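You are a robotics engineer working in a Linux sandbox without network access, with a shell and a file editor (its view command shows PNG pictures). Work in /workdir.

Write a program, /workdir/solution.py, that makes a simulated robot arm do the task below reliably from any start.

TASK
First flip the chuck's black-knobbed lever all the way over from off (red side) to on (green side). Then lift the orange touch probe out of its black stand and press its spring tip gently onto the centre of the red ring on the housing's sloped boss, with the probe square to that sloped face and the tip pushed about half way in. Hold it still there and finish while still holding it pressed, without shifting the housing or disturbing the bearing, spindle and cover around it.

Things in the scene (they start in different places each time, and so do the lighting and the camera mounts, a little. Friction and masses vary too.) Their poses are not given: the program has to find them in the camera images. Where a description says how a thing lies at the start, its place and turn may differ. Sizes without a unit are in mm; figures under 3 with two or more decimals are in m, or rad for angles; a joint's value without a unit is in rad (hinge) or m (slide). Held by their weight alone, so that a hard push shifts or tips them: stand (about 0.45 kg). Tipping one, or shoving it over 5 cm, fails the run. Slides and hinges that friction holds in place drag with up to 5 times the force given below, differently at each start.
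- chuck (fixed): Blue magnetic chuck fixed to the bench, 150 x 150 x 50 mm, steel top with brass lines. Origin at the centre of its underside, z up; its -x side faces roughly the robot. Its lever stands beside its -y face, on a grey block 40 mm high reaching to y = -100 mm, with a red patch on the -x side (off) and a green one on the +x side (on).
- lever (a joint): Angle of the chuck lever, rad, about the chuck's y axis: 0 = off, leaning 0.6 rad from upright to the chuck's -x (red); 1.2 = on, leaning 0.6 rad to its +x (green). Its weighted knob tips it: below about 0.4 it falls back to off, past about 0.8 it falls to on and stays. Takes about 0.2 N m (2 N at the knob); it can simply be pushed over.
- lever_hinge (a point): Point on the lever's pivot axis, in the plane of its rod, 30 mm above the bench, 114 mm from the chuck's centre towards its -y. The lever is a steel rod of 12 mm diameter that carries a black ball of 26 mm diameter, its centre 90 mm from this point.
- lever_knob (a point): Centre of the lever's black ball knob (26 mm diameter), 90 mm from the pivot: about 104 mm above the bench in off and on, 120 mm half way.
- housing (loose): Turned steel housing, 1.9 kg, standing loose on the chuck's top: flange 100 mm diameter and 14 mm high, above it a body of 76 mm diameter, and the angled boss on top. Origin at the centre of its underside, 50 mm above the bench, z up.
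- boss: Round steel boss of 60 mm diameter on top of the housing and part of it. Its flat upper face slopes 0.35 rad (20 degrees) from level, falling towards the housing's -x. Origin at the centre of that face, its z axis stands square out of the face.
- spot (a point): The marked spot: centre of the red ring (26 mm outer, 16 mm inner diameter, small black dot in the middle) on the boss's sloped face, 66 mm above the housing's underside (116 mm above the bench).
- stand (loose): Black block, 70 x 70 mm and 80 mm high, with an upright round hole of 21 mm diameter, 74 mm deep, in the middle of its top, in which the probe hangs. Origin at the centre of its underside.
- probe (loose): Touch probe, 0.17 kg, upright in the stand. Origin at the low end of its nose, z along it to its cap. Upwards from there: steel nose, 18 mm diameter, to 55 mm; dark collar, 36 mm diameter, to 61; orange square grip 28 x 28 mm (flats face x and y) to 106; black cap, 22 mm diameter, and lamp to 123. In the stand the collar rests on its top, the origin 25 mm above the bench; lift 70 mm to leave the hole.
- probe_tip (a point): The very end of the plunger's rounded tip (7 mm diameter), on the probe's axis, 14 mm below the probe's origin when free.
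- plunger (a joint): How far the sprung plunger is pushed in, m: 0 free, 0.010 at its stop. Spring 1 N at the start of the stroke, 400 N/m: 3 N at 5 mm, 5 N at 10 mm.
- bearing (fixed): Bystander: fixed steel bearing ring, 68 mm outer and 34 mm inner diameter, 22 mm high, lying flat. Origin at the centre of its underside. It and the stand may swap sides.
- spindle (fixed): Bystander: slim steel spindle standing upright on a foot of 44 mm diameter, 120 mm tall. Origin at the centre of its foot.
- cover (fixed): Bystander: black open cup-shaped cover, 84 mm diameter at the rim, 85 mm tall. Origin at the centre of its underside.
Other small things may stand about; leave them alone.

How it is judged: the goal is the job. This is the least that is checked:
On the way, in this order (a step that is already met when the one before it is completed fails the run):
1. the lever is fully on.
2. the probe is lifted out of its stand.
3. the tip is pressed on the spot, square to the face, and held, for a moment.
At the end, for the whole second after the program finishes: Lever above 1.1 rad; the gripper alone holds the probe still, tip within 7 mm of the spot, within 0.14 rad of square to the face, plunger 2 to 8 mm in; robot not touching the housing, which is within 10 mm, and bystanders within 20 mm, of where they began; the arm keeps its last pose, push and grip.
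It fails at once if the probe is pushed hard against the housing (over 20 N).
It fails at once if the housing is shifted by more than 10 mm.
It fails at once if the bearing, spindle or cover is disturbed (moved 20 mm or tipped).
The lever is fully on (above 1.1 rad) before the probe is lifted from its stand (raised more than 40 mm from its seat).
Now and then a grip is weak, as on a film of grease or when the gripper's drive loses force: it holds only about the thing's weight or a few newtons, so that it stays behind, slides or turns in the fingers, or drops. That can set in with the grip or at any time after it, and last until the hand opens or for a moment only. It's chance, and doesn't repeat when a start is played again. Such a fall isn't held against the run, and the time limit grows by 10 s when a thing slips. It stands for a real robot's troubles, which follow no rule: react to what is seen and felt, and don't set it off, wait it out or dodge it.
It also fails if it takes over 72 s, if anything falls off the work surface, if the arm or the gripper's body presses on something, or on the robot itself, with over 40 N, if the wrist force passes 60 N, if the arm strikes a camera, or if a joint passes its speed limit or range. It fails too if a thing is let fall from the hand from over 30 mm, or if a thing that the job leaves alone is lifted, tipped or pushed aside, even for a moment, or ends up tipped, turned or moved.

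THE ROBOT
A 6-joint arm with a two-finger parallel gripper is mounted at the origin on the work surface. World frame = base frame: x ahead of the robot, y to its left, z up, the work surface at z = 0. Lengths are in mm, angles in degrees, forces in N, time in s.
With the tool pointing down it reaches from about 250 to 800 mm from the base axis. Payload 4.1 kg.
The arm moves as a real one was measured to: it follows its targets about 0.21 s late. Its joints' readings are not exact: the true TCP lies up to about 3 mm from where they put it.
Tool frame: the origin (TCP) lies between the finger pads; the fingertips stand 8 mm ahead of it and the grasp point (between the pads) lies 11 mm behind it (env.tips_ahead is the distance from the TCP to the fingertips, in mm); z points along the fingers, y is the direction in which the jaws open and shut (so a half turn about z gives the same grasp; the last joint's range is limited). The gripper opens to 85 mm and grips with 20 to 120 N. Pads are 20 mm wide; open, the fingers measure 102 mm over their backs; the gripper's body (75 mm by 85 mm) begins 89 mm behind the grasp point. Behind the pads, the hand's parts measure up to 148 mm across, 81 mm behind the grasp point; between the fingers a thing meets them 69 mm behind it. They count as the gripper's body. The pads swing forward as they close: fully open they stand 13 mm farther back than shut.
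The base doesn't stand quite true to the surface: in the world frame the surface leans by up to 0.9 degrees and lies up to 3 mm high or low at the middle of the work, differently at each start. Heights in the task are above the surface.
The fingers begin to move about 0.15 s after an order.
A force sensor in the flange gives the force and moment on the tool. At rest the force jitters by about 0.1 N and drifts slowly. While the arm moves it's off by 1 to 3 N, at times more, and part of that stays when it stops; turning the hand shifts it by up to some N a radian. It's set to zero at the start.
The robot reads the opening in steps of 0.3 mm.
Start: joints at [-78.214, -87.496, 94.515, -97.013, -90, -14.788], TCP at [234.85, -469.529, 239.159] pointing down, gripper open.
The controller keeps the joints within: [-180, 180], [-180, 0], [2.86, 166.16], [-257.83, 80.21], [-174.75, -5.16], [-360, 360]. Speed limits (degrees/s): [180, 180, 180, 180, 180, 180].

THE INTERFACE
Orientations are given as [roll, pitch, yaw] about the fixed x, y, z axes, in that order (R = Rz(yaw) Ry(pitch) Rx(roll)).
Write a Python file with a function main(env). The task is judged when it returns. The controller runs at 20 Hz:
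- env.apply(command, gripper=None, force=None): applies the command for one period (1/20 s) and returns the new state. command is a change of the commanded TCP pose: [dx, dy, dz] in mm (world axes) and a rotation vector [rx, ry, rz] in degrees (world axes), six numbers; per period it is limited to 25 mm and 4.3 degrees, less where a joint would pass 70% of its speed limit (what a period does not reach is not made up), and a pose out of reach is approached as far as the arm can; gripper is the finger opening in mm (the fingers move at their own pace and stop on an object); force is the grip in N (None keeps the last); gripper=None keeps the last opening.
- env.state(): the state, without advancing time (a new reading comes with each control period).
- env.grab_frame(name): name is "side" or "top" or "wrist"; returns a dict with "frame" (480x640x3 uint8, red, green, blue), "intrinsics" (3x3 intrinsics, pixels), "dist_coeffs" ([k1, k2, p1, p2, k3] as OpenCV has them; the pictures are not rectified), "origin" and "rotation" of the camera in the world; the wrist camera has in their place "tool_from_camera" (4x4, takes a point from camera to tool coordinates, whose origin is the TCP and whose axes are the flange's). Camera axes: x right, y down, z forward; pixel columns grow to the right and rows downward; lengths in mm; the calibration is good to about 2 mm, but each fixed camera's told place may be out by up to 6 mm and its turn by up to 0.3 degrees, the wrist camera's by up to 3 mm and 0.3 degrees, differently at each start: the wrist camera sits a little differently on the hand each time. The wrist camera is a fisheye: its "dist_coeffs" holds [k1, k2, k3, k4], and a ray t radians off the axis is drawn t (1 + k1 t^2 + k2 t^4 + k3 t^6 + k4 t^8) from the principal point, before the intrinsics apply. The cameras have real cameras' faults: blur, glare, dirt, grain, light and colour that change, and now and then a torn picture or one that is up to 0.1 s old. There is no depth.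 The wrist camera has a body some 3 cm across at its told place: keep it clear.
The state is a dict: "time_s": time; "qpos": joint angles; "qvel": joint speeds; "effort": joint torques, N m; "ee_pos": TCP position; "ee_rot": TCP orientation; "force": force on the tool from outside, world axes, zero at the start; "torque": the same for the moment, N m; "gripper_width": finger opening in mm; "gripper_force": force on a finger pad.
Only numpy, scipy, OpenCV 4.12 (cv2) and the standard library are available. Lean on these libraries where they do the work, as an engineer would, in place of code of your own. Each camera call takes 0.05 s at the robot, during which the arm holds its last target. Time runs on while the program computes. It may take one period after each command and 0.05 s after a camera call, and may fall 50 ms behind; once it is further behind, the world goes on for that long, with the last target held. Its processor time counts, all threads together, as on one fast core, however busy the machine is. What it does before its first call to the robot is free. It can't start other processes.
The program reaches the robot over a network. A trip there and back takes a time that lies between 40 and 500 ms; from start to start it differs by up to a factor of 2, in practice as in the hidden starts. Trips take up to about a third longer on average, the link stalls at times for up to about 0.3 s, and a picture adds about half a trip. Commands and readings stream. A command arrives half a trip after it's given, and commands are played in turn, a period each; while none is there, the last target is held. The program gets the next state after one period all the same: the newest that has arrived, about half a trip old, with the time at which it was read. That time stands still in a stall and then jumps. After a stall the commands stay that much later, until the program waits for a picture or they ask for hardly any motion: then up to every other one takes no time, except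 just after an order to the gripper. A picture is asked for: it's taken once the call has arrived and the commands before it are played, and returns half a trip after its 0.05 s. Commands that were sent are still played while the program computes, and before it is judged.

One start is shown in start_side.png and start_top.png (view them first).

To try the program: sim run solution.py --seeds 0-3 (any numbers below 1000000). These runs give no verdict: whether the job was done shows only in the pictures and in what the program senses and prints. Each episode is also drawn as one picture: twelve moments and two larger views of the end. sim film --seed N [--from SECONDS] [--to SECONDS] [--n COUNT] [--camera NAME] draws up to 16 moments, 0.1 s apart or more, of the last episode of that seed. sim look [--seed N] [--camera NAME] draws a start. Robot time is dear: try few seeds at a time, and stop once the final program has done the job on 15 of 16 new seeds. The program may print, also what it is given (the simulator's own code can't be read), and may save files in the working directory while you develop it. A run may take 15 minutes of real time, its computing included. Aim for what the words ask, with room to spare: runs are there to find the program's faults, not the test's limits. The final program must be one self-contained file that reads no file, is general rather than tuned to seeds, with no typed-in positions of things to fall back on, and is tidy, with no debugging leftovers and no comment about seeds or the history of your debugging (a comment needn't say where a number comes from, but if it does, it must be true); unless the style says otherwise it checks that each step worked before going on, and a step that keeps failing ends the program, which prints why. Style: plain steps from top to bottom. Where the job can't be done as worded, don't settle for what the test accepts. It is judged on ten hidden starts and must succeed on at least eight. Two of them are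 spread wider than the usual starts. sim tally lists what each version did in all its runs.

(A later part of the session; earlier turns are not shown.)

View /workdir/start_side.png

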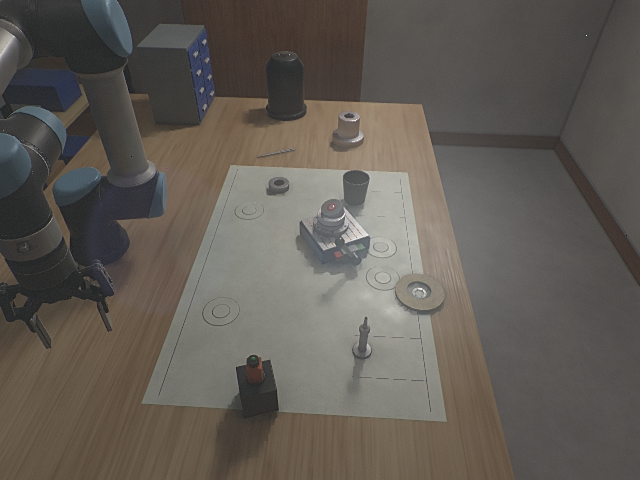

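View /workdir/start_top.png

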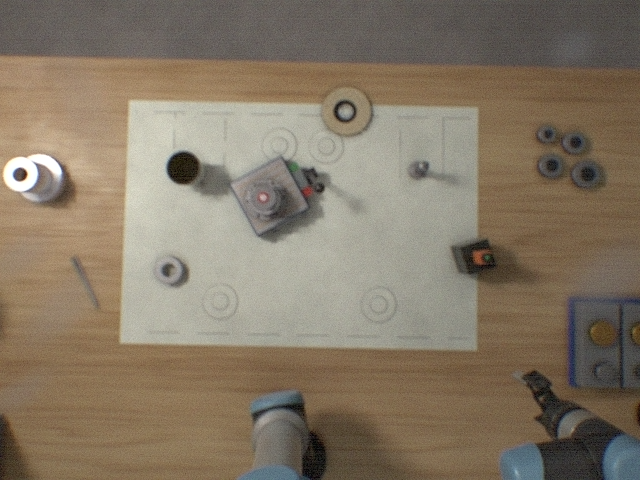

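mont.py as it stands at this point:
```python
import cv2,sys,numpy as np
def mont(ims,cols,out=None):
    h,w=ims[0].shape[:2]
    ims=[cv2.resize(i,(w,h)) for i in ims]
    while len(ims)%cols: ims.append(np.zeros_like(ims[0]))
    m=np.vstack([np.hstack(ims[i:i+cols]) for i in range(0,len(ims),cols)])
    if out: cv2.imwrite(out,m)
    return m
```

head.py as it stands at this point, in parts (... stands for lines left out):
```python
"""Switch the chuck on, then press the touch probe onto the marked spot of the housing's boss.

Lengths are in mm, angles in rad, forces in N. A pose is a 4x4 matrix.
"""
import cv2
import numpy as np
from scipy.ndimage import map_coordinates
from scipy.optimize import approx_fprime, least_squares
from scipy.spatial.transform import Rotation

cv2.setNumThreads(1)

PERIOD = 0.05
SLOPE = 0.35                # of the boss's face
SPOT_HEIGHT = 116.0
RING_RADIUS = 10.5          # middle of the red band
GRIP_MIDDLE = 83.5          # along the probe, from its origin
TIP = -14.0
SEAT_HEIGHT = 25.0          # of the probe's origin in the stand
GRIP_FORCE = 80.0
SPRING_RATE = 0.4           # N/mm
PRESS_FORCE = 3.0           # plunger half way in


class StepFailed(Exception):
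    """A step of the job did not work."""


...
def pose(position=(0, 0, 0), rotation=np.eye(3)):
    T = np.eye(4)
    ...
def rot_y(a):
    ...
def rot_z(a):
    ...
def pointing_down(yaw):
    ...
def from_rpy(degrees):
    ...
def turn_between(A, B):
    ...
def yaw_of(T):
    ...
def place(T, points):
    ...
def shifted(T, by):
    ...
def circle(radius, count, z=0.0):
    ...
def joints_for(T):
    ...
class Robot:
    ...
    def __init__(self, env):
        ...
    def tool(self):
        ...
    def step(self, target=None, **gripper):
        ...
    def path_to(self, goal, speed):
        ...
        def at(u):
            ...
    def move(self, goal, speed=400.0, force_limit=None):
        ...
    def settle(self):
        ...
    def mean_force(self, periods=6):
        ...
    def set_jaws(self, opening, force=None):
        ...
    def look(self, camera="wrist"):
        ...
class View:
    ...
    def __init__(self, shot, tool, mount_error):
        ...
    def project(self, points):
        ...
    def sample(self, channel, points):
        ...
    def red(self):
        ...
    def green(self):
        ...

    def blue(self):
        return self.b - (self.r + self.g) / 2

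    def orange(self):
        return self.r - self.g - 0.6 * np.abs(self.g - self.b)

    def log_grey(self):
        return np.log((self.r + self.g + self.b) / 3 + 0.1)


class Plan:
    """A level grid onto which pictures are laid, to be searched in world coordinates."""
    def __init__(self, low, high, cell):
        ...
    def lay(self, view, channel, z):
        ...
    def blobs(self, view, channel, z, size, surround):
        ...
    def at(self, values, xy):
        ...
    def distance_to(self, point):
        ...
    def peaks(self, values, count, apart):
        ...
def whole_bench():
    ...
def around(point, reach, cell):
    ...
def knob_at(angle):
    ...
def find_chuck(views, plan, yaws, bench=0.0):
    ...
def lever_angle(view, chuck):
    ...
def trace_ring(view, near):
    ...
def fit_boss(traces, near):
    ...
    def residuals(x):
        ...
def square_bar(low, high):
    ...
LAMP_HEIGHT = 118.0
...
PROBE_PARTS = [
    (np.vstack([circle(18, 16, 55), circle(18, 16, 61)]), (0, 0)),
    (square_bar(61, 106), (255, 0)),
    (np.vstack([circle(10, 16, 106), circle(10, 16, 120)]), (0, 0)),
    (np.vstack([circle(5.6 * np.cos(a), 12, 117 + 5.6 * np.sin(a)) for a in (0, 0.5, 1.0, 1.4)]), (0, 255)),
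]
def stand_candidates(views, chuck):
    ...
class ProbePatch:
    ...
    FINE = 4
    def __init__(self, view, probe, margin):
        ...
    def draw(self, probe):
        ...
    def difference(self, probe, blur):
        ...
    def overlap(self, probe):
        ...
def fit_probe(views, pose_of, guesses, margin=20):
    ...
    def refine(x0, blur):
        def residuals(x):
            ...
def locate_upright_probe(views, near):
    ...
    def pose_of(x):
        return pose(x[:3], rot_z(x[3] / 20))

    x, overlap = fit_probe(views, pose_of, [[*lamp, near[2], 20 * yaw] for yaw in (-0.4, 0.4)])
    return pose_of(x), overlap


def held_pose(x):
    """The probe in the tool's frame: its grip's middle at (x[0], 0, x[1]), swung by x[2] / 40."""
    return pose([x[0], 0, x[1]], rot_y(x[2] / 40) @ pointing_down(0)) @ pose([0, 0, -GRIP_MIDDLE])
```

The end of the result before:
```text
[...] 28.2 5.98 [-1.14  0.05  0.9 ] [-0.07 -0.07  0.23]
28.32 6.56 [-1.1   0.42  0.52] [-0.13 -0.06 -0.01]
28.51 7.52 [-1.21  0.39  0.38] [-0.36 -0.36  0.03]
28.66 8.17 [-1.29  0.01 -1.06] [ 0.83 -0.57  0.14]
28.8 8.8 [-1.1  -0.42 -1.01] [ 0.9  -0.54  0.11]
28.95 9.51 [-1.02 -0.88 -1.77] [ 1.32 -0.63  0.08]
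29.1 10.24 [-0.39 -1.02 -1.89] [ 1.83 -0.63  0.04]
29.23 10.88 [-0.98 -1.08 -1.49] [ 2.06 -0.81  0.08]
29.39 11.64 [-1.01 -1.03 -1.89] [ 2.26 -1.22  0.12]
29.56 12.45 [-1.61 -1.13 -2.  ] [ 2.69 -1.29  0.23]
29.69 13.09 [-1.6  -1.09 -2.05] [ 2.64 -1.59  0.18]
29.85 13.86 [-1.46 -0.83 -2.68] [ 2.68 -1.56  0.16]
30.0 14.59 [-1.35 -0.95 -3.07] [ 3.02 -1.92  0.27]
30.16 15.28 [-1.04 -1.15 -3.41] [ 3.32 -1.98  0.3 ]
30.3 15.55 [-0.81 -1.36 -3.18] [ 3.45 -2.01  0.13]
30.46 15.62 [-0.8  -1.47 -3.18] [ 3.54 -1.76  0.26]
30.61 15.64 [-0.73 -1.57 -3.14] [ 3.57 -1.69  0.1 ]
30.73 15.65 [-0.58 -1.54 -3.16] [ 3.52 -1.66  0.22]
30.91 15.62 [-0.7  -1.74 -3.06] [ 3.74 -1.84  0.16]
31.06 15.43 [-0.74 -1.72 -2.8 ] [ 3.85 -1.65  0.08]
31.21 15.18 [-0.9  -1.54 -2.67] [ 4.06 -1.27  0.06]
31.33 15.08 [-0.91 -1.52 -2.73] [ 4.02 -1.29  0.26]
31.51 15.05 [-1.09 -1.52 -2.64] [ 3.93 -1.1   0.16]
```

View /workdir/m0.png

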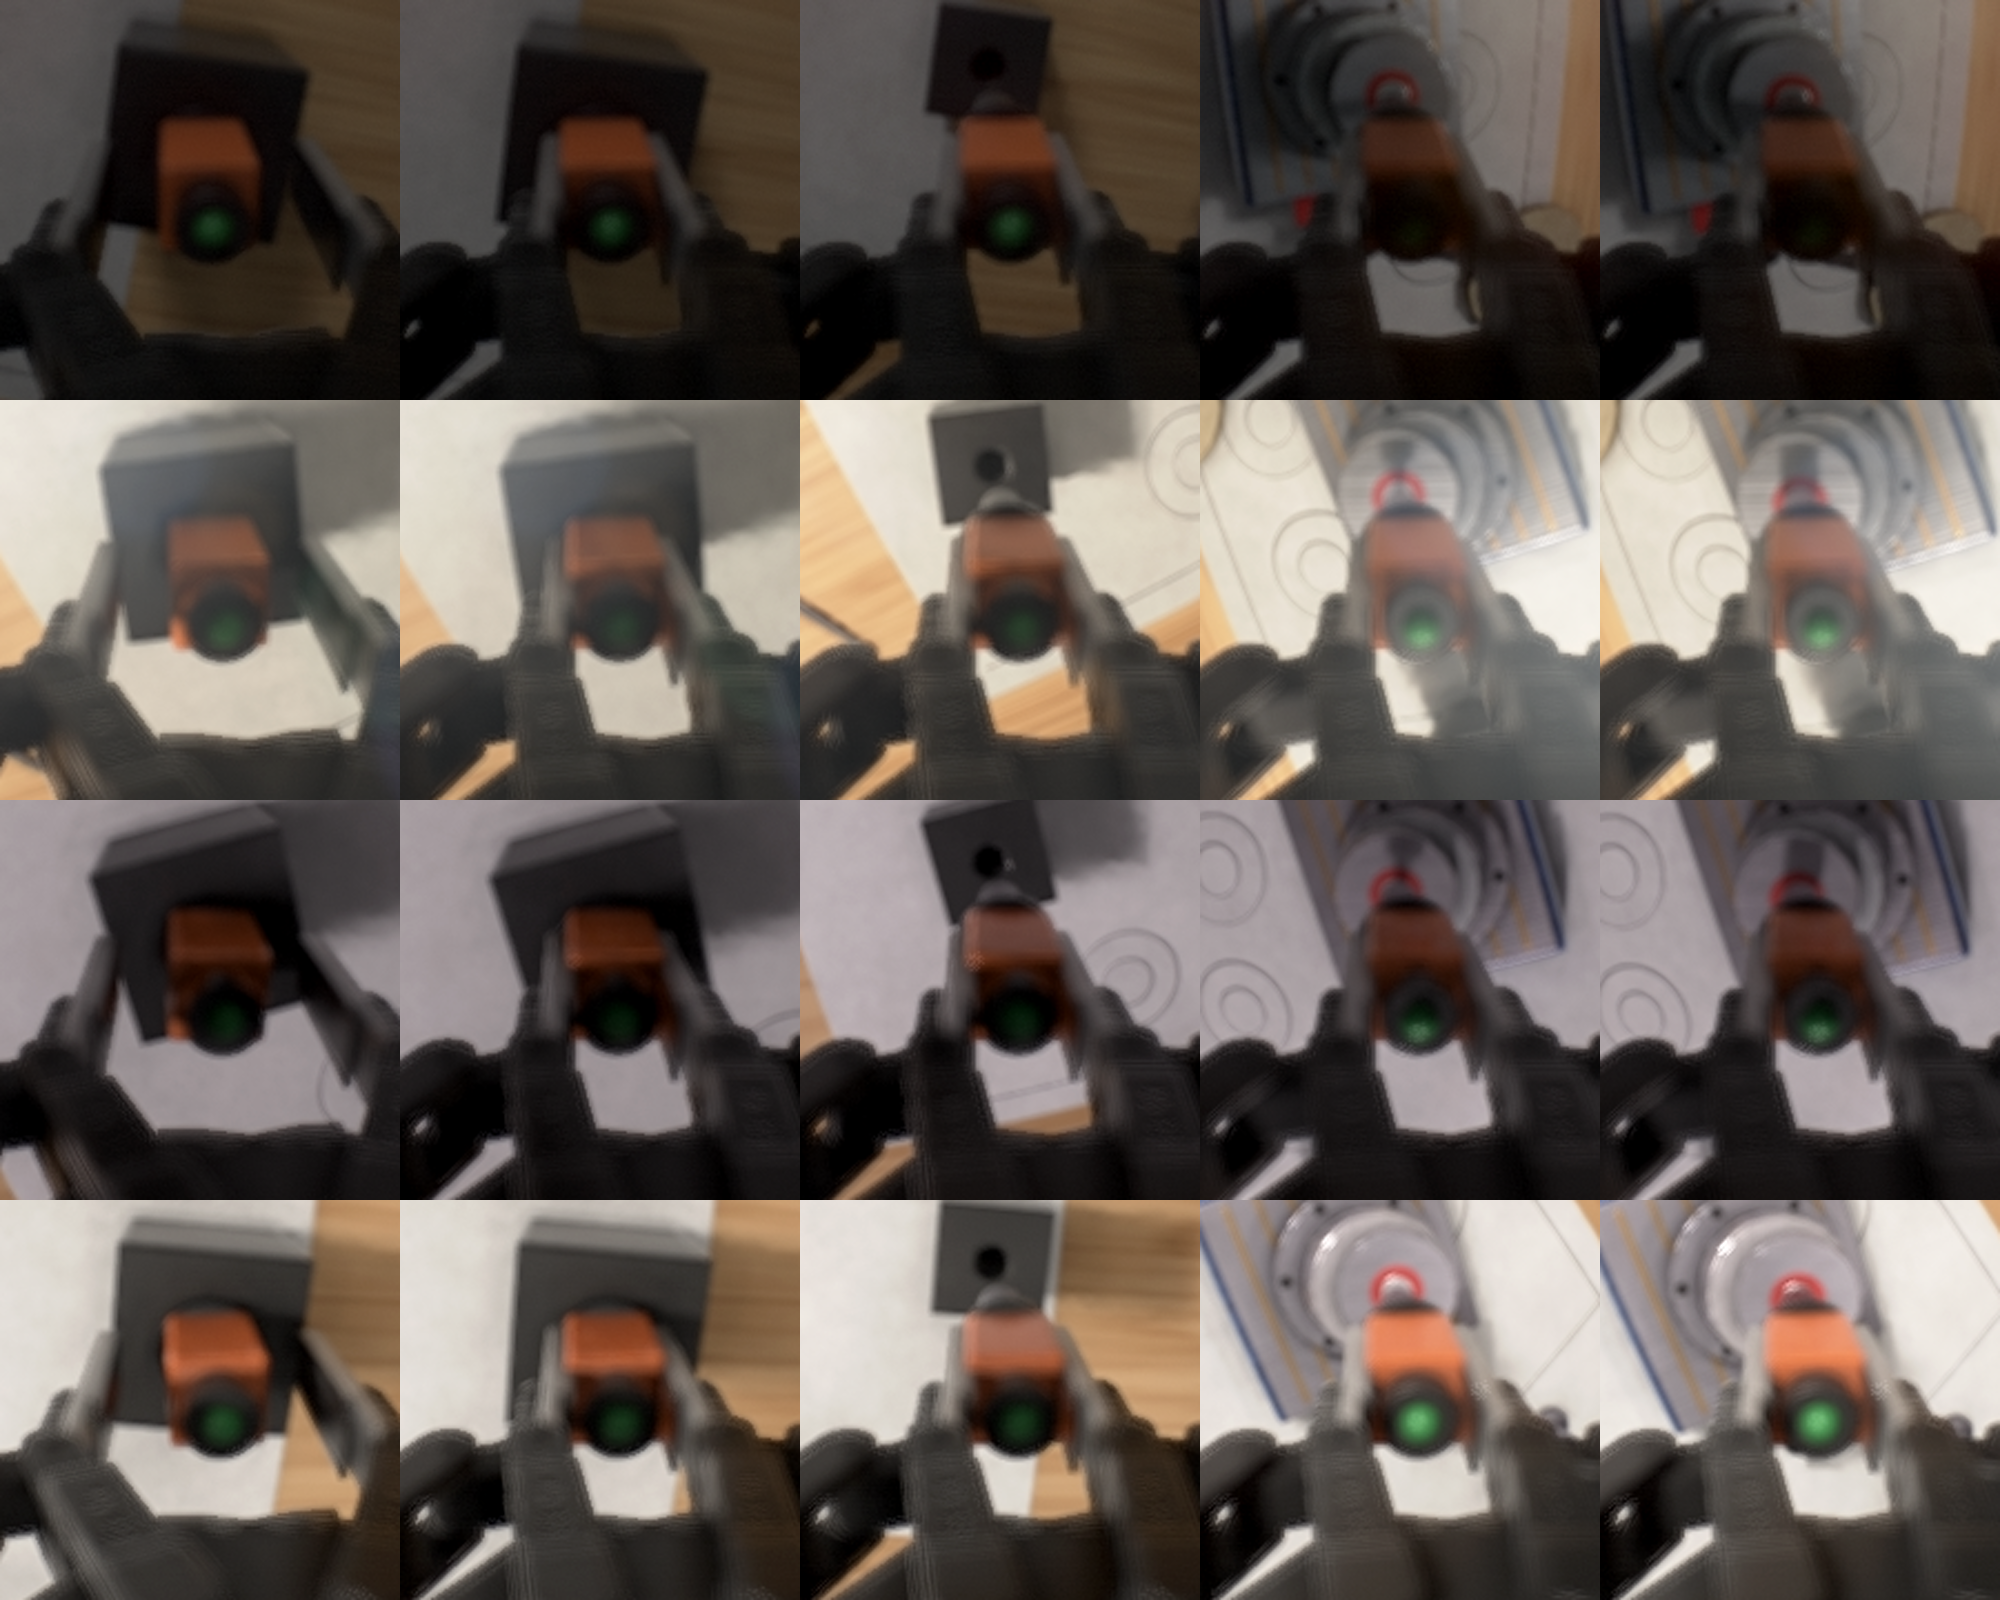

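```bash
cd /workdir; cat >> head.py <<'E'


def front_arc(radius, z):
    """The part of a rim of the held probe that faces the wrist camera (or away, if radius < 0)."""
    a = np.linspace(-0.5, 0.5, 5)
    return np.c_[radius * np.cos(a), radius * np.sin(a), np.full(5, z)]


def locate_held_probe(view, expected):
    """How the probe sits between the pads, from its outlines; it can only slide and swing there.

    Returns the parameters of held_pose and the strength of the grip's orange edge.
    """
    def downward(channel):
        return cv2.Sobel(cv2.GaussianBlur(channel, (0, 0), 0.8), cv2.CV_32F, 0, 1) / 8

    def soft(channel, scale):
        return np.tanh(channel / scale)

    shade = downward(np.log(view.r + view.g + view.b + 0.15))
    orange = downward(view.orange() / (view.r + 0.3))
    lamp = cv2.GaussianBlur(view.green().clip(0), (0, 0), 3)
    cues = [(np.c_[np.full(5, 14), np.linspace(-9, 9, 5), np.full(5, 61)], 2 * soft(orange, 0.06)),
            (front_arc(9, 0), soft(np.abs(shade), 0.2)),
            (front_arc(18, 55), 0.5 * soft(-shade, 0.2)),
            (front_arc(-11, 118), soft(shade, 0.3)),
            (np.array([[0, 0, LAMP_HEIGHT]]), 1.5 * lamp / max(lamp[230:350, 290:380].max(), 0.03))]
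    x = np.array(expected, float)
    for steps in ((2, 1.5, 0.75), (0.5, 0.4, 0.2)):
        grid = x + np.stack(np.meshgrid(np.arange(-2, 3), np.arange(-8, 22), np.arange(-20, 21)), -1).reshape(-1, 3) * steps
        cos, sin = np.cos(grid[:, 2:] / 40), np.sin(grid[:, 2:] / 40)
        scores = []
        for points, channel in cues:
            px, py, pz = points[:, 0], -points[:, 1], GRIP_MIDDLE - points[:, 2]
            in_tool = np.stack([grid[:, :1] + cos * px + sin * pz, py + 0 * cos, grid[:, 1:2] - sin * px + cos * pz], -1)
            scores.append(view.sample(channel, place(view.tool, in_tool)).mean(axis=1))
        prior = np.log1p(((grid - expected) / [2, 6, 3]) ** 2) @ [0.3, 0.1, 0.1]
        best = np.argmax(sum(scores) - prior)
        x = grid[best]
    return x, np.array(scores)[:, best]
E
cat > t3.py <<'E'
import pickle,glob,time; from mont import mont; from head import *; import head
np.set_printoptions(precision=2,suppress=True,linewidth=150)
def V(l,m=np.zeros(3)): return View(l[2],pose(l[3]['ee_pos'],from_rpy(l[3]['ee_rot'])),m)
A=[]
for n,m,dz in ((5152279,[.68,1.95,.18],4),(5075745,[1.29,-.75,.13],1.8),(5050508,[-.21,0,0],5.2),(5117578,[-1.2,.13,-.15],0)):
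    fr,st=pickle.load(open(f'data/r_{n}.pkl','rb')); print(n,-9+dz)
    for l in [l for l in fr if l[1]=='wrist'][-4:]:
        v=V(l,np.array(m)); t=time.time(); x,s=locate_held_probe(v,[0,-9,0]); print(x,place(held_pose(x),[0,0,TIP]),s,round(time.time()-t,2))
        im=cv2.resize(np.clip(l[2]['frame'][220:340,270:390,::-1]*(150/l[2]['frame'][220:340,270:390].mean()*.7),0,255).astype(np.uint8),None,fx=4,fy=4,interpolation=cv2.INTER_CUBIC)
        P=np.vstack([front_arc(9,0),front_arc(18,55),front_arc(-11,118),[[0,0,118],[14,14,61],[14,-14,61],[14,14,106],[14,-14,106]]])
        for u in v.project(place(v.tool@held_pose([0,-9+dz,0]),P)): cv2.circle(im,((u-[270,220]+.5)*4).astype(int),2,(0,255,255),-1)
        A.append(im)
mont(A,4,'m0.png')
E
OMP_NUM_THREADS=1 python3 t3.py
```

View /workdir/m0.png

```text
5152279 -5
[ 0.5  -5.4   0.85] [ 2.57  0.   92.08] [0.81 0.06 0.1  0.85 1.49] 0.03
[ 0.   -3.4   2.05] [ 4.99  0.   93.97] [ 1.08  0.81 -0.16  0.85  1.49] 0.03
[ 0.  -8.3 -1.5] [-3.66  0.   89.13] [0.8  0.47 0.26 0.85 0.32] 0.03
[ 0.  -8.2 -1.5] [-3.66  0.   89.23] [0.77 0.43 0.24 0.83 0.47] 0.04
5075745 -7.2
[ 0.5  -6.4  -0.55] [-0.84  0.   91.09] [0.86 0.04 0.05 0.64 1.43] 0.03
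[ 0.  -4.5  0.2] [ 0.49  0.   93.  ] [0.7  0.49 0.12 0.68 1.46] 0.03
[ 0.  -8.3  1.7] [ 4.14  0.   89.11] [0.95 0.2  0.16 0.05 1.5 ] 0.03
[ 0.   -8.3   0.75] [ 1.83  0.   89.18] [0.85 0.18 0.16 0.05 1.49] 0.03
5050508 -3.8
[ 0.5  -1.6   1.85] [ 5.01  0.   95.8 ] [1.28 0.04 0.29 0.8  1.43] 0.04
[ 0.5 -2.3  0.9] [ 2.69  0.   95.18] [1.05 0.75 0.1  0.8  1.43] 0.04
[ 0.  -1.1  3. ] [ 7.31  0.   96.13] [0.79 0.29 0.11 0.57 1.36] 0.03
[ 0.5  -4.6   0.55] [ 1.84  0.   92.89] [0.42 0.41 0.26 0.6  1.27] 0.03
5117578 -9
[ 0.5  -7.9  -0.55] [-0.84  0.   89.59] [1.09 0.11 0.13 0.86 1.43] 0.03
[ 0.  -6.4  0. ] [ 0.   0.  91.1] [0.98 0.52 0.05 0.84 1.44] 0.03
[ 0.   -7.9  -0.75] [-1.83  0.   89.58] [0.82 0.41 0.21 0.69 1.48] 0.03
[ 0.5 -9.4 -1.3] [-2.67  0.   88.05] [0.64 0.44 0.17 0.66 1.48] 0.03
```

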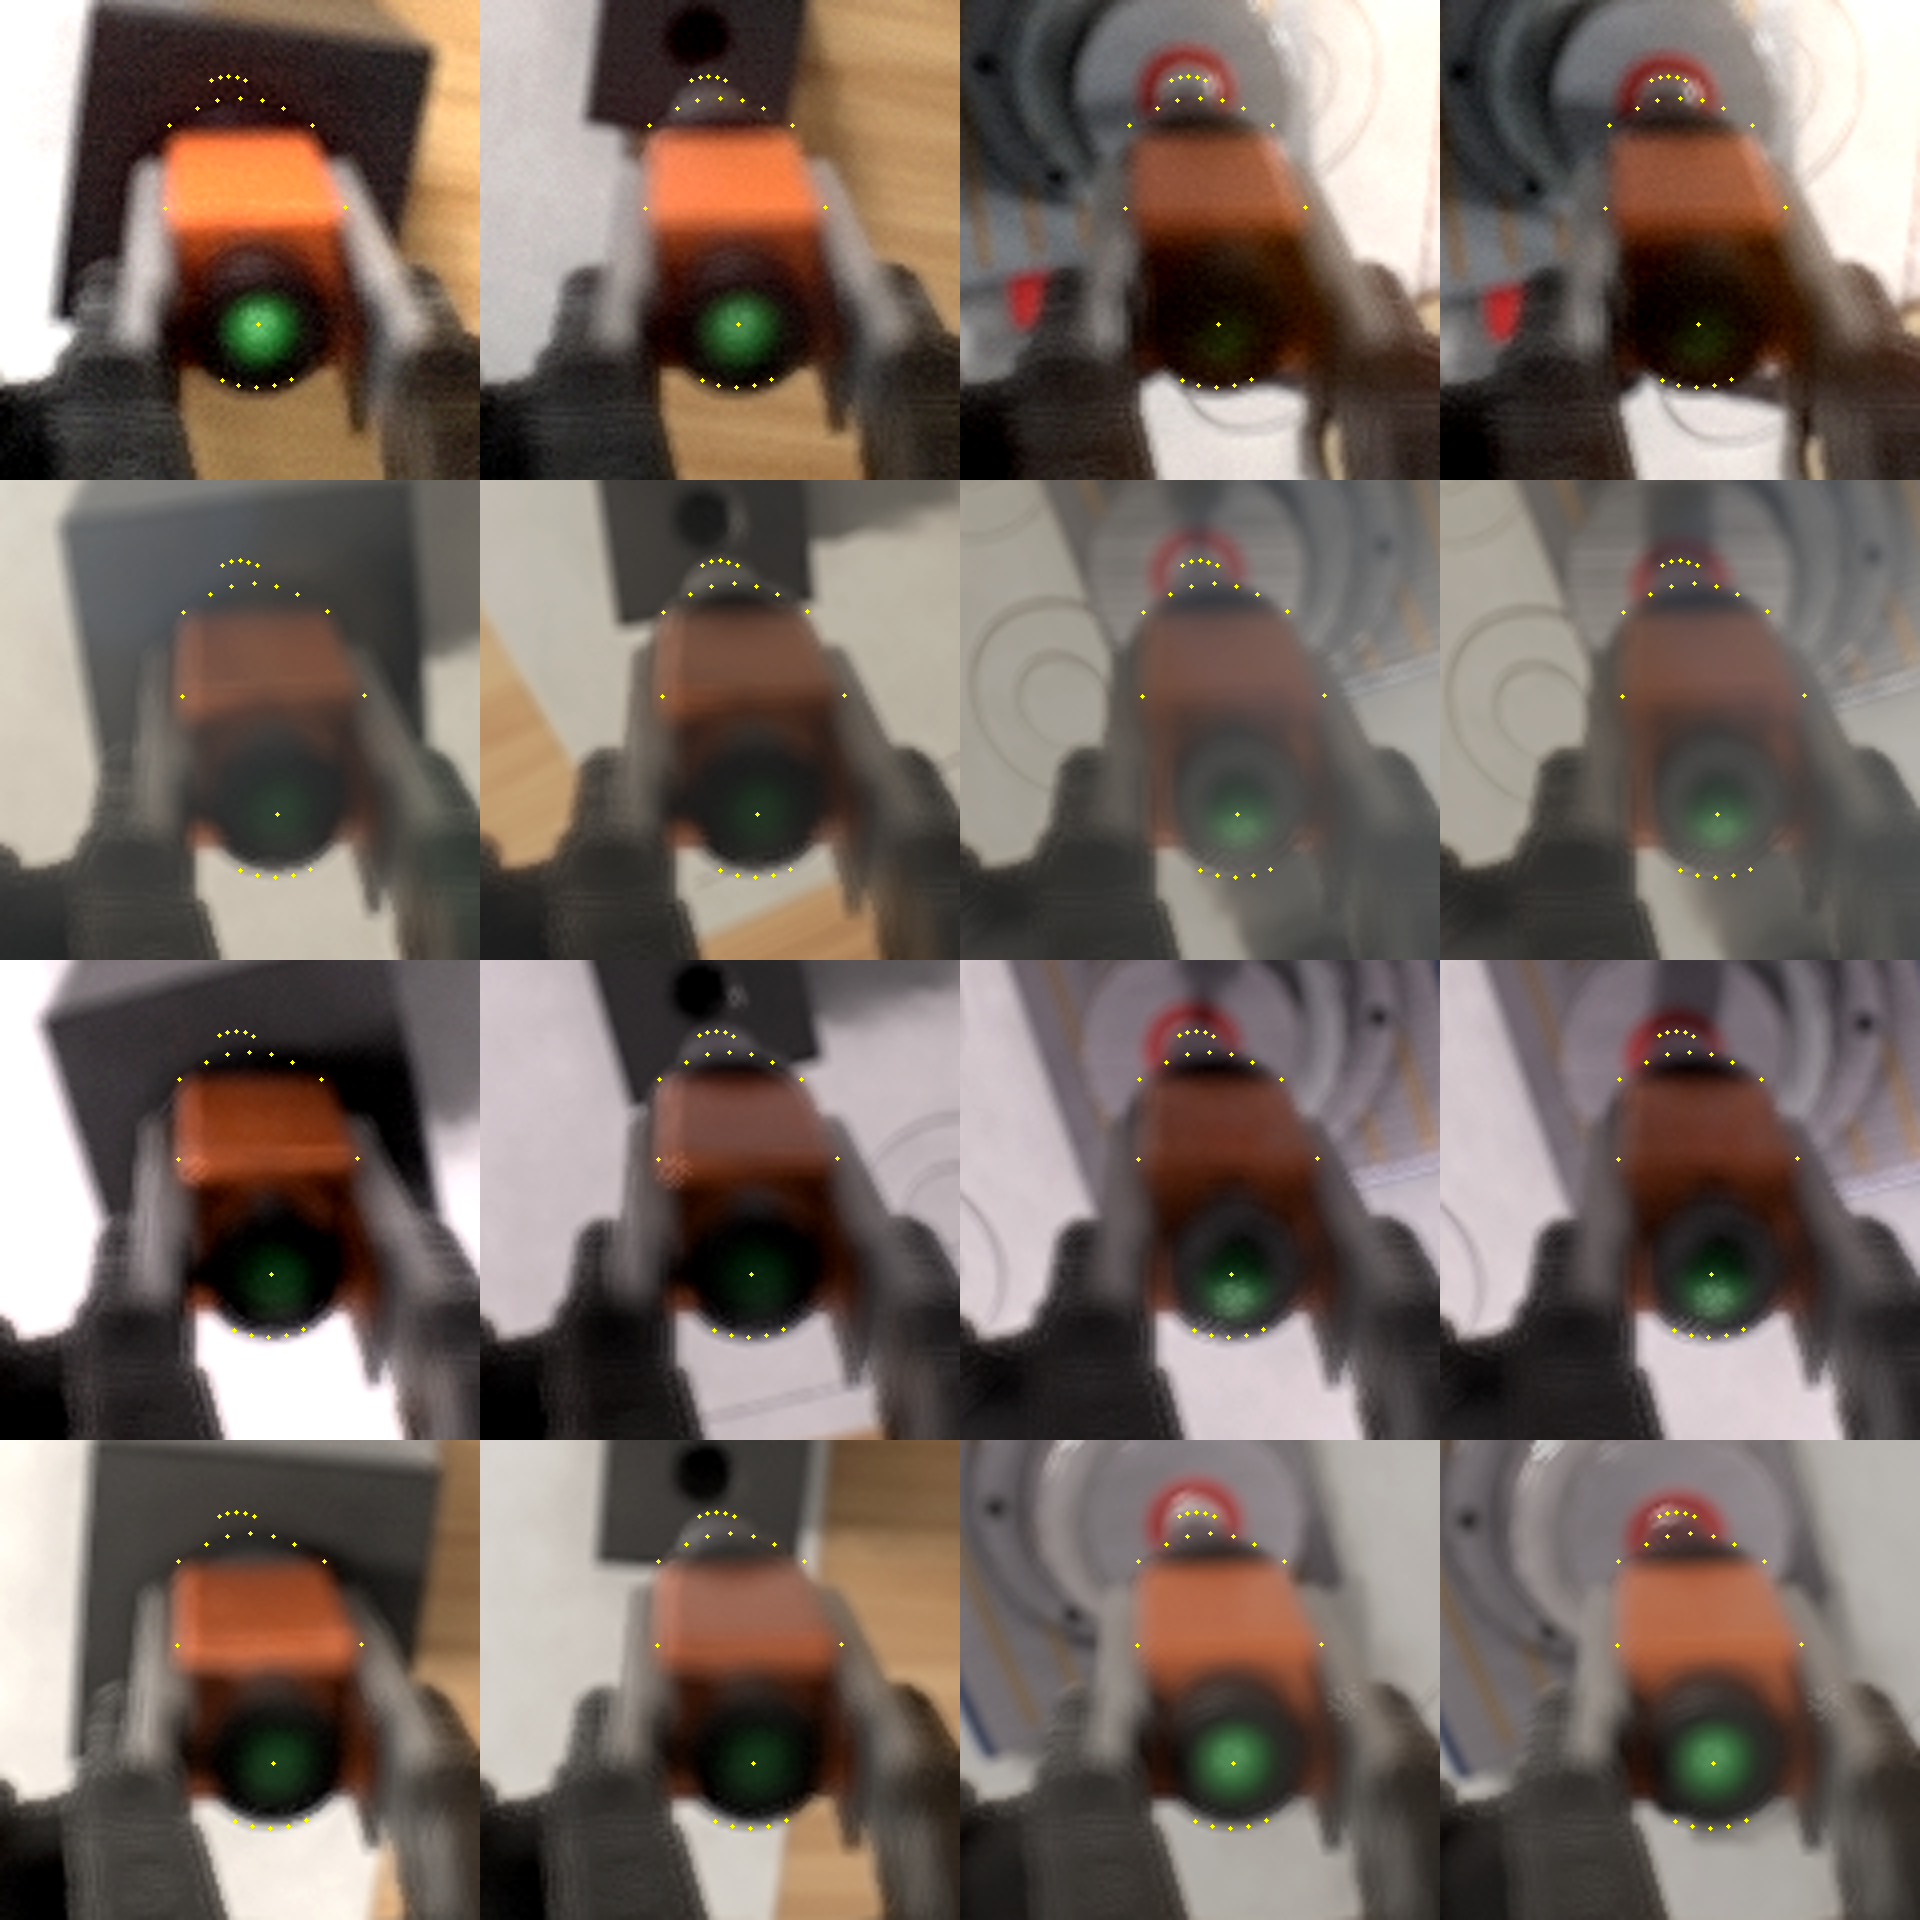

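```bash
cd /workdir; cat > t4.py <<'E'
import pickle,glob,time; from mont import mont; from head import *; import head
np.set_printoptions(precision=2,suppress=True,linewidth=150)
def V(l,m=np.zeros(3)): return View(l[2],pose(l[3]['ee_pos'],from_rpy(l[3]['ee_rot'])),m)
A=[]
for n,m,dz in ((5152279,[.68,1.95,.18],4),(5075745,[1.29,-.75,.13],1.8),(5050508,[-.21,0,0],5.2),(5117578,[-1.2,.13,-.15],0)):
    fr,st=pickle.load(open(f'data/r_{n}.pkl','rb')); print(n,-9+dz)
    for l in [l for l in fr if l[1]=='wrist'][-4:]:
        v=V(l,np.array(m)); T=v.tool@held_pose([0,-9+dz,0]); d=np.arange(-6,6,.1)
        def prof(ch,P): return v.sample(ch,place(T,P[None]+d[:,None,None]*[1,0,0])).mean(1)
        def edge(p,sign):
            g=np.gradient(p)*sign; w=np.clip(g-.5*g.max(),0,None); return round(float(w@d/w.sum()),2),round(float(g.max()*10),3)
        L=np.c_[np.full(7,14),np.linspace(-8,8,7),np.full(7,61)]
        grey=(v.r+v.g+v.b)/3
        gp=prof(v.green().clip(0),np.c_[np.zeros(5),np.linspace(-3,3,5),np.full(5,118)]); w=np.clip(gp-.3*gp.max(),0,None)
        print(edge(prof(v.orange(),L),-1),edge(prof(v.r-v.b,L),-1),edge(prof(v.r,L),-1),'cap',edge(prof(grey,front_arc(-11,118)),-1),edge(prof(grey**.5,front_arc(-11,118)),-1),'lamp',round(w@d/w.sum(),2))
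E
OMP_NUM_THREADS=1 python3 t4.py
```

```text
5152279 -5
(-1.38, 0.06) (-1.64, 0.14) (-1.77, 0.179) cap (-1.17, 0.129) (-0.61, 0.154) lamp -1.01
(-0.55, 0.057) (-1.31, 0.131) (-1.73, 0.163) cap (-1.08, 0.186) (-0.5, 0.174) lamp -0.99
(-1.78, 0.041) (-1.77, 0.068) (-2.28, 0.095) cap (-1.09, 0.309) (-0.52, 0.235) lamp -2.78
(-1.68, 0.04) (-1.79, 0.071) (-2.18, 0.102) cap (-1.3, 0.279) (-0.71, 0.204) lamp -2.51
5075745 -7.2
(0.01, 0.028) (-0.51, 0.038) (-0.51, 0.042) cap (1.22, 0.237) (1.51, 0.155) lamp 0.38
(0.57, 0.023) (0.34, 0.042) (-0.61, 0.067) cap (1.23, 0.245) (1.57, 0.16) lamp 0.43
(0.05, 0.039) (-0.28, 0.044) (-0.58, 0.058) cap (1.38, 0.049) (1.43, 0.031) lamp -1.63
(0.25, 0.039) (-0.18, 0.047) (-0.48, 0.063) cap (1.32, 0.05) (1.37, 0.032) lamp -1.55
5050508 -3.8
(1.15, 0.034) (0.38, 0.068) (0.36, 0.082) cap (0.06, 0.281) (0.59, 0.192) lamp -0.75
(1.48, 0.036) (1.19, 0.066) (-0.4, 0.091) cap (-0.05, 0.274) (0.44, 0.19) lamp -0.35
(0.79, 0.027) (0.7, 0.059) (-0.33, 0.086) cap (-0.19, 0.264) (0.09, 0.158) lamp -2.32
(0.74, 0.023) (0.6, 0.053) (-0.41, 0.081) cap (-0.19, 0.256) (0.1, 0.154) lamp -2.32
5117578 -9
(-0.63, 0.04) (-0.94, 0.073) (-0.33, 0.069) cap (1.08, 0.259) (1.63, 0.211) lamp 0.25
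(-0.15, 0.036) (-0.26, 0.057) (-1.28, 0.081) cap (0.98, 0.255) (1.55, 0.207) lamp 0.4
(-0.15, 0.057) (-0.15, 0.115) (-0.67, 0.136) cap (0.72, 0.235) (1.06, 0.159) lamp 0.46
(-0.29, 0.054) (-0.23, 0.11) (-0.68, 0.136) cap (0.55, 0.196) (0.85, 0.146) lamp 0.47
```

```bash
cd /workdir; python3 - <<'E'
s=open('head.py').read()
s=s[:s.index("def held_pose(")]+'''def slipped(held, slide, swing):
    """The probe's pose in the tool after sliding along its axis and swinging between the pads."""
    return pose(PAD_CENTRE, rot_y(swing)) @ pose(-PAD_CENTRE) @ held @ pose([0, 0, -slide])


def read_slip(view, held):
    """Slide and swing that bring the grip's lower edge and the cap's far outline onto the picture's.

    Returns them with the contrast of the grip's edge.
    """
    def downward(channel):
        return cv2.Sobel(cv2.GaussianBlur(channel, (0, 0), 0.7), cv2.CV_32F, 0, 1) / 8

    arc = np.linspace(-0.5, 0.5, 7)
    cues = [(np.c_[np.full(7, 14), 16 * arc, np.full(7, 61)], downward(view.orange_not_red())),
            (np.c_[-11 * np.cos(arc), 11 * np.sin(arc), np.full(7, 118)], downward(np.sqrt(view.r + view.b))),
            (np.array([[0, 0, LAMP_HEIGHT]]), cv2.GaussianBlur(view.green().clip(0), (0, 0), 5))]

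    def responses(slides, swings):
        poses = np.array([slipped(held, 0, swing) for swing in swings])
        for points, channel in cues:
            slid = points - slides[:, None, None] * [0, 0, 1]
            in_tool = np.einsum("wij,spj->swpi", poses[:, :3, :3], slid) + poses[:, None, :3, 3]
            yield view.sample(channel, place(view.tool, in_tool)).mean(axis=-1)

    slides, swings = np.arange(-10, 50, 1.0), np.arange(-0.45, 0.45, 0.015)
    score = sum(r / max(r.max(), 1e-4) for r in responses(slides, swings))
    score -= 0.15 * np.log1p((slides[:, None] / 8) ** 2 + (swings / 0.08) ** 2)
    i, j = np.unravel_index(score.argmax(), score.shape)
    slides, swings = slides[i] + np.arange(-3, 3, 0.2), swings[j] + np.arange(-0.06, 0.06, 0.003)
    edge, outline, _ = responses(slides, swings)
    i, j = np.unravel_index((edge / max(edge.max(), 1e-4) + outline / max(outline.max(), 1e-4)).argmax(), edge.shape)
    return np.array([slides[i], swings[j]]), edge[i, j]


def find_contact(depths, pushes, torques):
    """Where a slow approach met the face: the step of the plunger's preload, then the spring's ramp.

    Returns that depth and the force reading just before it.
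    """
    torques = torques - torques.mean(axis=0)
    fits = []
    for contact in np.arange(max(depths[0] + 0.5, depths[-1] - 10), depths[-1], 0.1):
        spring = np.where(depths > contact, PRELOAD + SPRING_RATE * (depths - contact), 0)
        drift = pushes - spring
        shape = spring - spring.mean()
        torque_misfit = np.sum(torques ** 2) - np.sum((shape @ torques) ** 2) / (shape @ shape)
        force_misfit = np.sum((drift - gaussian_filter1d(drift, 6)) ** 2)
        fits.append((force_misfit / 0.3 ** 2 + torque_misfit / 0.03 ** 2, contact))
    contact = min(fits)[1]
    return contact, pushes[depths <= contact][-6:].mean()
'''
s=s.replace("from scipy.ndimage import map_coordinates","from scipy.ndimage import gaussian_filter1d, map_coordinates")
s=s.replace("PRESS_FORCE = 3.0           # plunger half way in","PRELOAD = 1.0\nHALF_STROKE = 5.0\nPAD_CENTRE = np.array([0.0, 0.0, -11.0])    # in the tool's frame")
s=s.replace("    def log_grey(","    def orange_not_red(self):\n        return np.minimum(self.r - self.g, 2.5 * (self.g - self.b))\n\n    def log_grey(")
open('head.py','w').write(s)
E
cat > t3.py <<'E'
import pickle,glob,time; from mont import mont; from head import *; import head
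np.set_printoptions(precision=3,suppress=True,linewidth=150)
def V(l,m=np.zeros(3)): return View(l[2],pose(l[3]['ee_pos'],from_rpy(l[3]['ee_rot'])),m)
H=pose([0,0,-9],pointing_down(0))@pose([0,0,-GRIP_MIDDLE])
for n,m,dz in ((5152279,[.68,1.95,.18],4),(5075745,[1.29,-.75,.13],1.8),(5050508,[-.21,0,0],5.2),(5117578,[-1.2,.13,-.15],0)):
    fr,st=pickle.load(open(f'data/r_{n}.pkl','rb')); print(n,dz); x0=None
    for l in [l for l in fr if l[1]=='wrist'][-4:]:
        v=V(l,np.array(m)); t=time.time(); x,s=read_slip(v,H); x0=x if x0 is None else x0; print(x,x-x0,s,round(time.time()-t,2))
    print('fake',read_slip(v,slipped(H,-12,-.12))[0]-x,read_slip(v,slipped(H,-25,.1))[0]-x)
    t0=[l for l in fr if l[1]=='side'][1][3]; R=from_rpy(t0['ee_rot']); S=[s for c,k,s in st if s['time_s']>t0['time_s']]
    d=np.array([(s['ee_pos']-t0['ee_pos'])@R[:,2] for s in S]); f=np.array([-(s['force']@R[:,2]) for s in S]); tq=np.array([s['torque'] for s in S])
    for back in (0,2):
        k=np.argmax(d>d.max()-.5-back); print(find_contact(d[:k],f[:k],tq[:k]),find_contact(d[:k],f[:k],0*tq[:k]))
E
OMP_NUM_THREADS=1 python3 t3.py
```

```text
5152279 4
[ 2.4   -0.018] [0. 0.] 0.100223295 0.02
[ 1.8   -0.033] [-0.6   -0.015] 0.08987174 0.02
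[ 1.4   -0.039] [-1.    -0.021] 0.038632832 0.02
[ 1.4   -0.039] [-1.    -0.021] 0.038556512 0.02
fake [12.    0.12] [24.8   -0.099]
(np.float64(4.29880083869635), np.float64(-0.2504699149722925)) (np.float64(4.29880083869635), np.float64(-0.2504699149722925))
(np.float64(4.29880083869635), np.float64(-0.2504699149722925)) (np.float64(4.29880083869635), np.float64(-0.2504699149722925))
5075745 1.8
[ 2.8   -0.033] [0. 0.] 0.01876747 0.02
[ 3.8   -0.009] [1.    0.024] 0.021484477 0.02
[ 3.    -0.033] [0.2 0. ] 0.023290256 0.02
[ 3.4   -0.024] [0.6   0.009] 0.026677579 0.02
fake [12.    0.12] [25.4  -0.09]
(np.float64(6.427418969790639), np.float64(-0.2464163273000141)) (np.float64(6.227418969790639), np.float64(-0.2464163273000141))
(np.float64(6.299999999999999), np.float64(-0.2464163273000141)) (np.float64(6.199999999999998), np.float64(-0.2464163273000141))
5050508 5.2
[6.4 0. ] [0. 0.] 0.04601889 0.02
[6.8   0.024] [0.4   0.024] 0.033738915 0.02
[6.4  0.03] [0.   0.03] 0.038817275 0.02
[6.4  0.03] [0.   0.03] 0.03545198 0.02
fake [12.    0.12] [24.8   -0.099]
(np.float64(2.9999999999999996), np.float64(-1.6103933558442218)) (np.float64(2.8999999999999995), np.float64(-1.6103933558442218))
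(np.float64(2.9999999999999996), np.float64(-1.6103933558442218)) (np.float64(2.8999999999999995), np.float64(-1.6103933558442218))
5117578 0
[ 0.8   -0.048] [0. 0.] 0.04069702 0.02
[ 0.8   -0.048] [-0.  0.] 0.025995145 0.02
[ 1.2   -0.018] [0.4  0.03] 0.06827301 0.02
[ 1.    -0.015] [0.2   0.033] 0.06550535 0.02
fake [12.    0.12] [25.2   -0.102]
(np.float64(7.966197323338347), np.float64(-1.4641016534234401)) (np.float64(7.966197323338347), np.float64(-1.4641016534234401))
(np.float64(7.98897656728181), np.float64(-1.4641016534234401)) (np.float64(7.98897656728181), np.float64(-1.4641016534234401))
```

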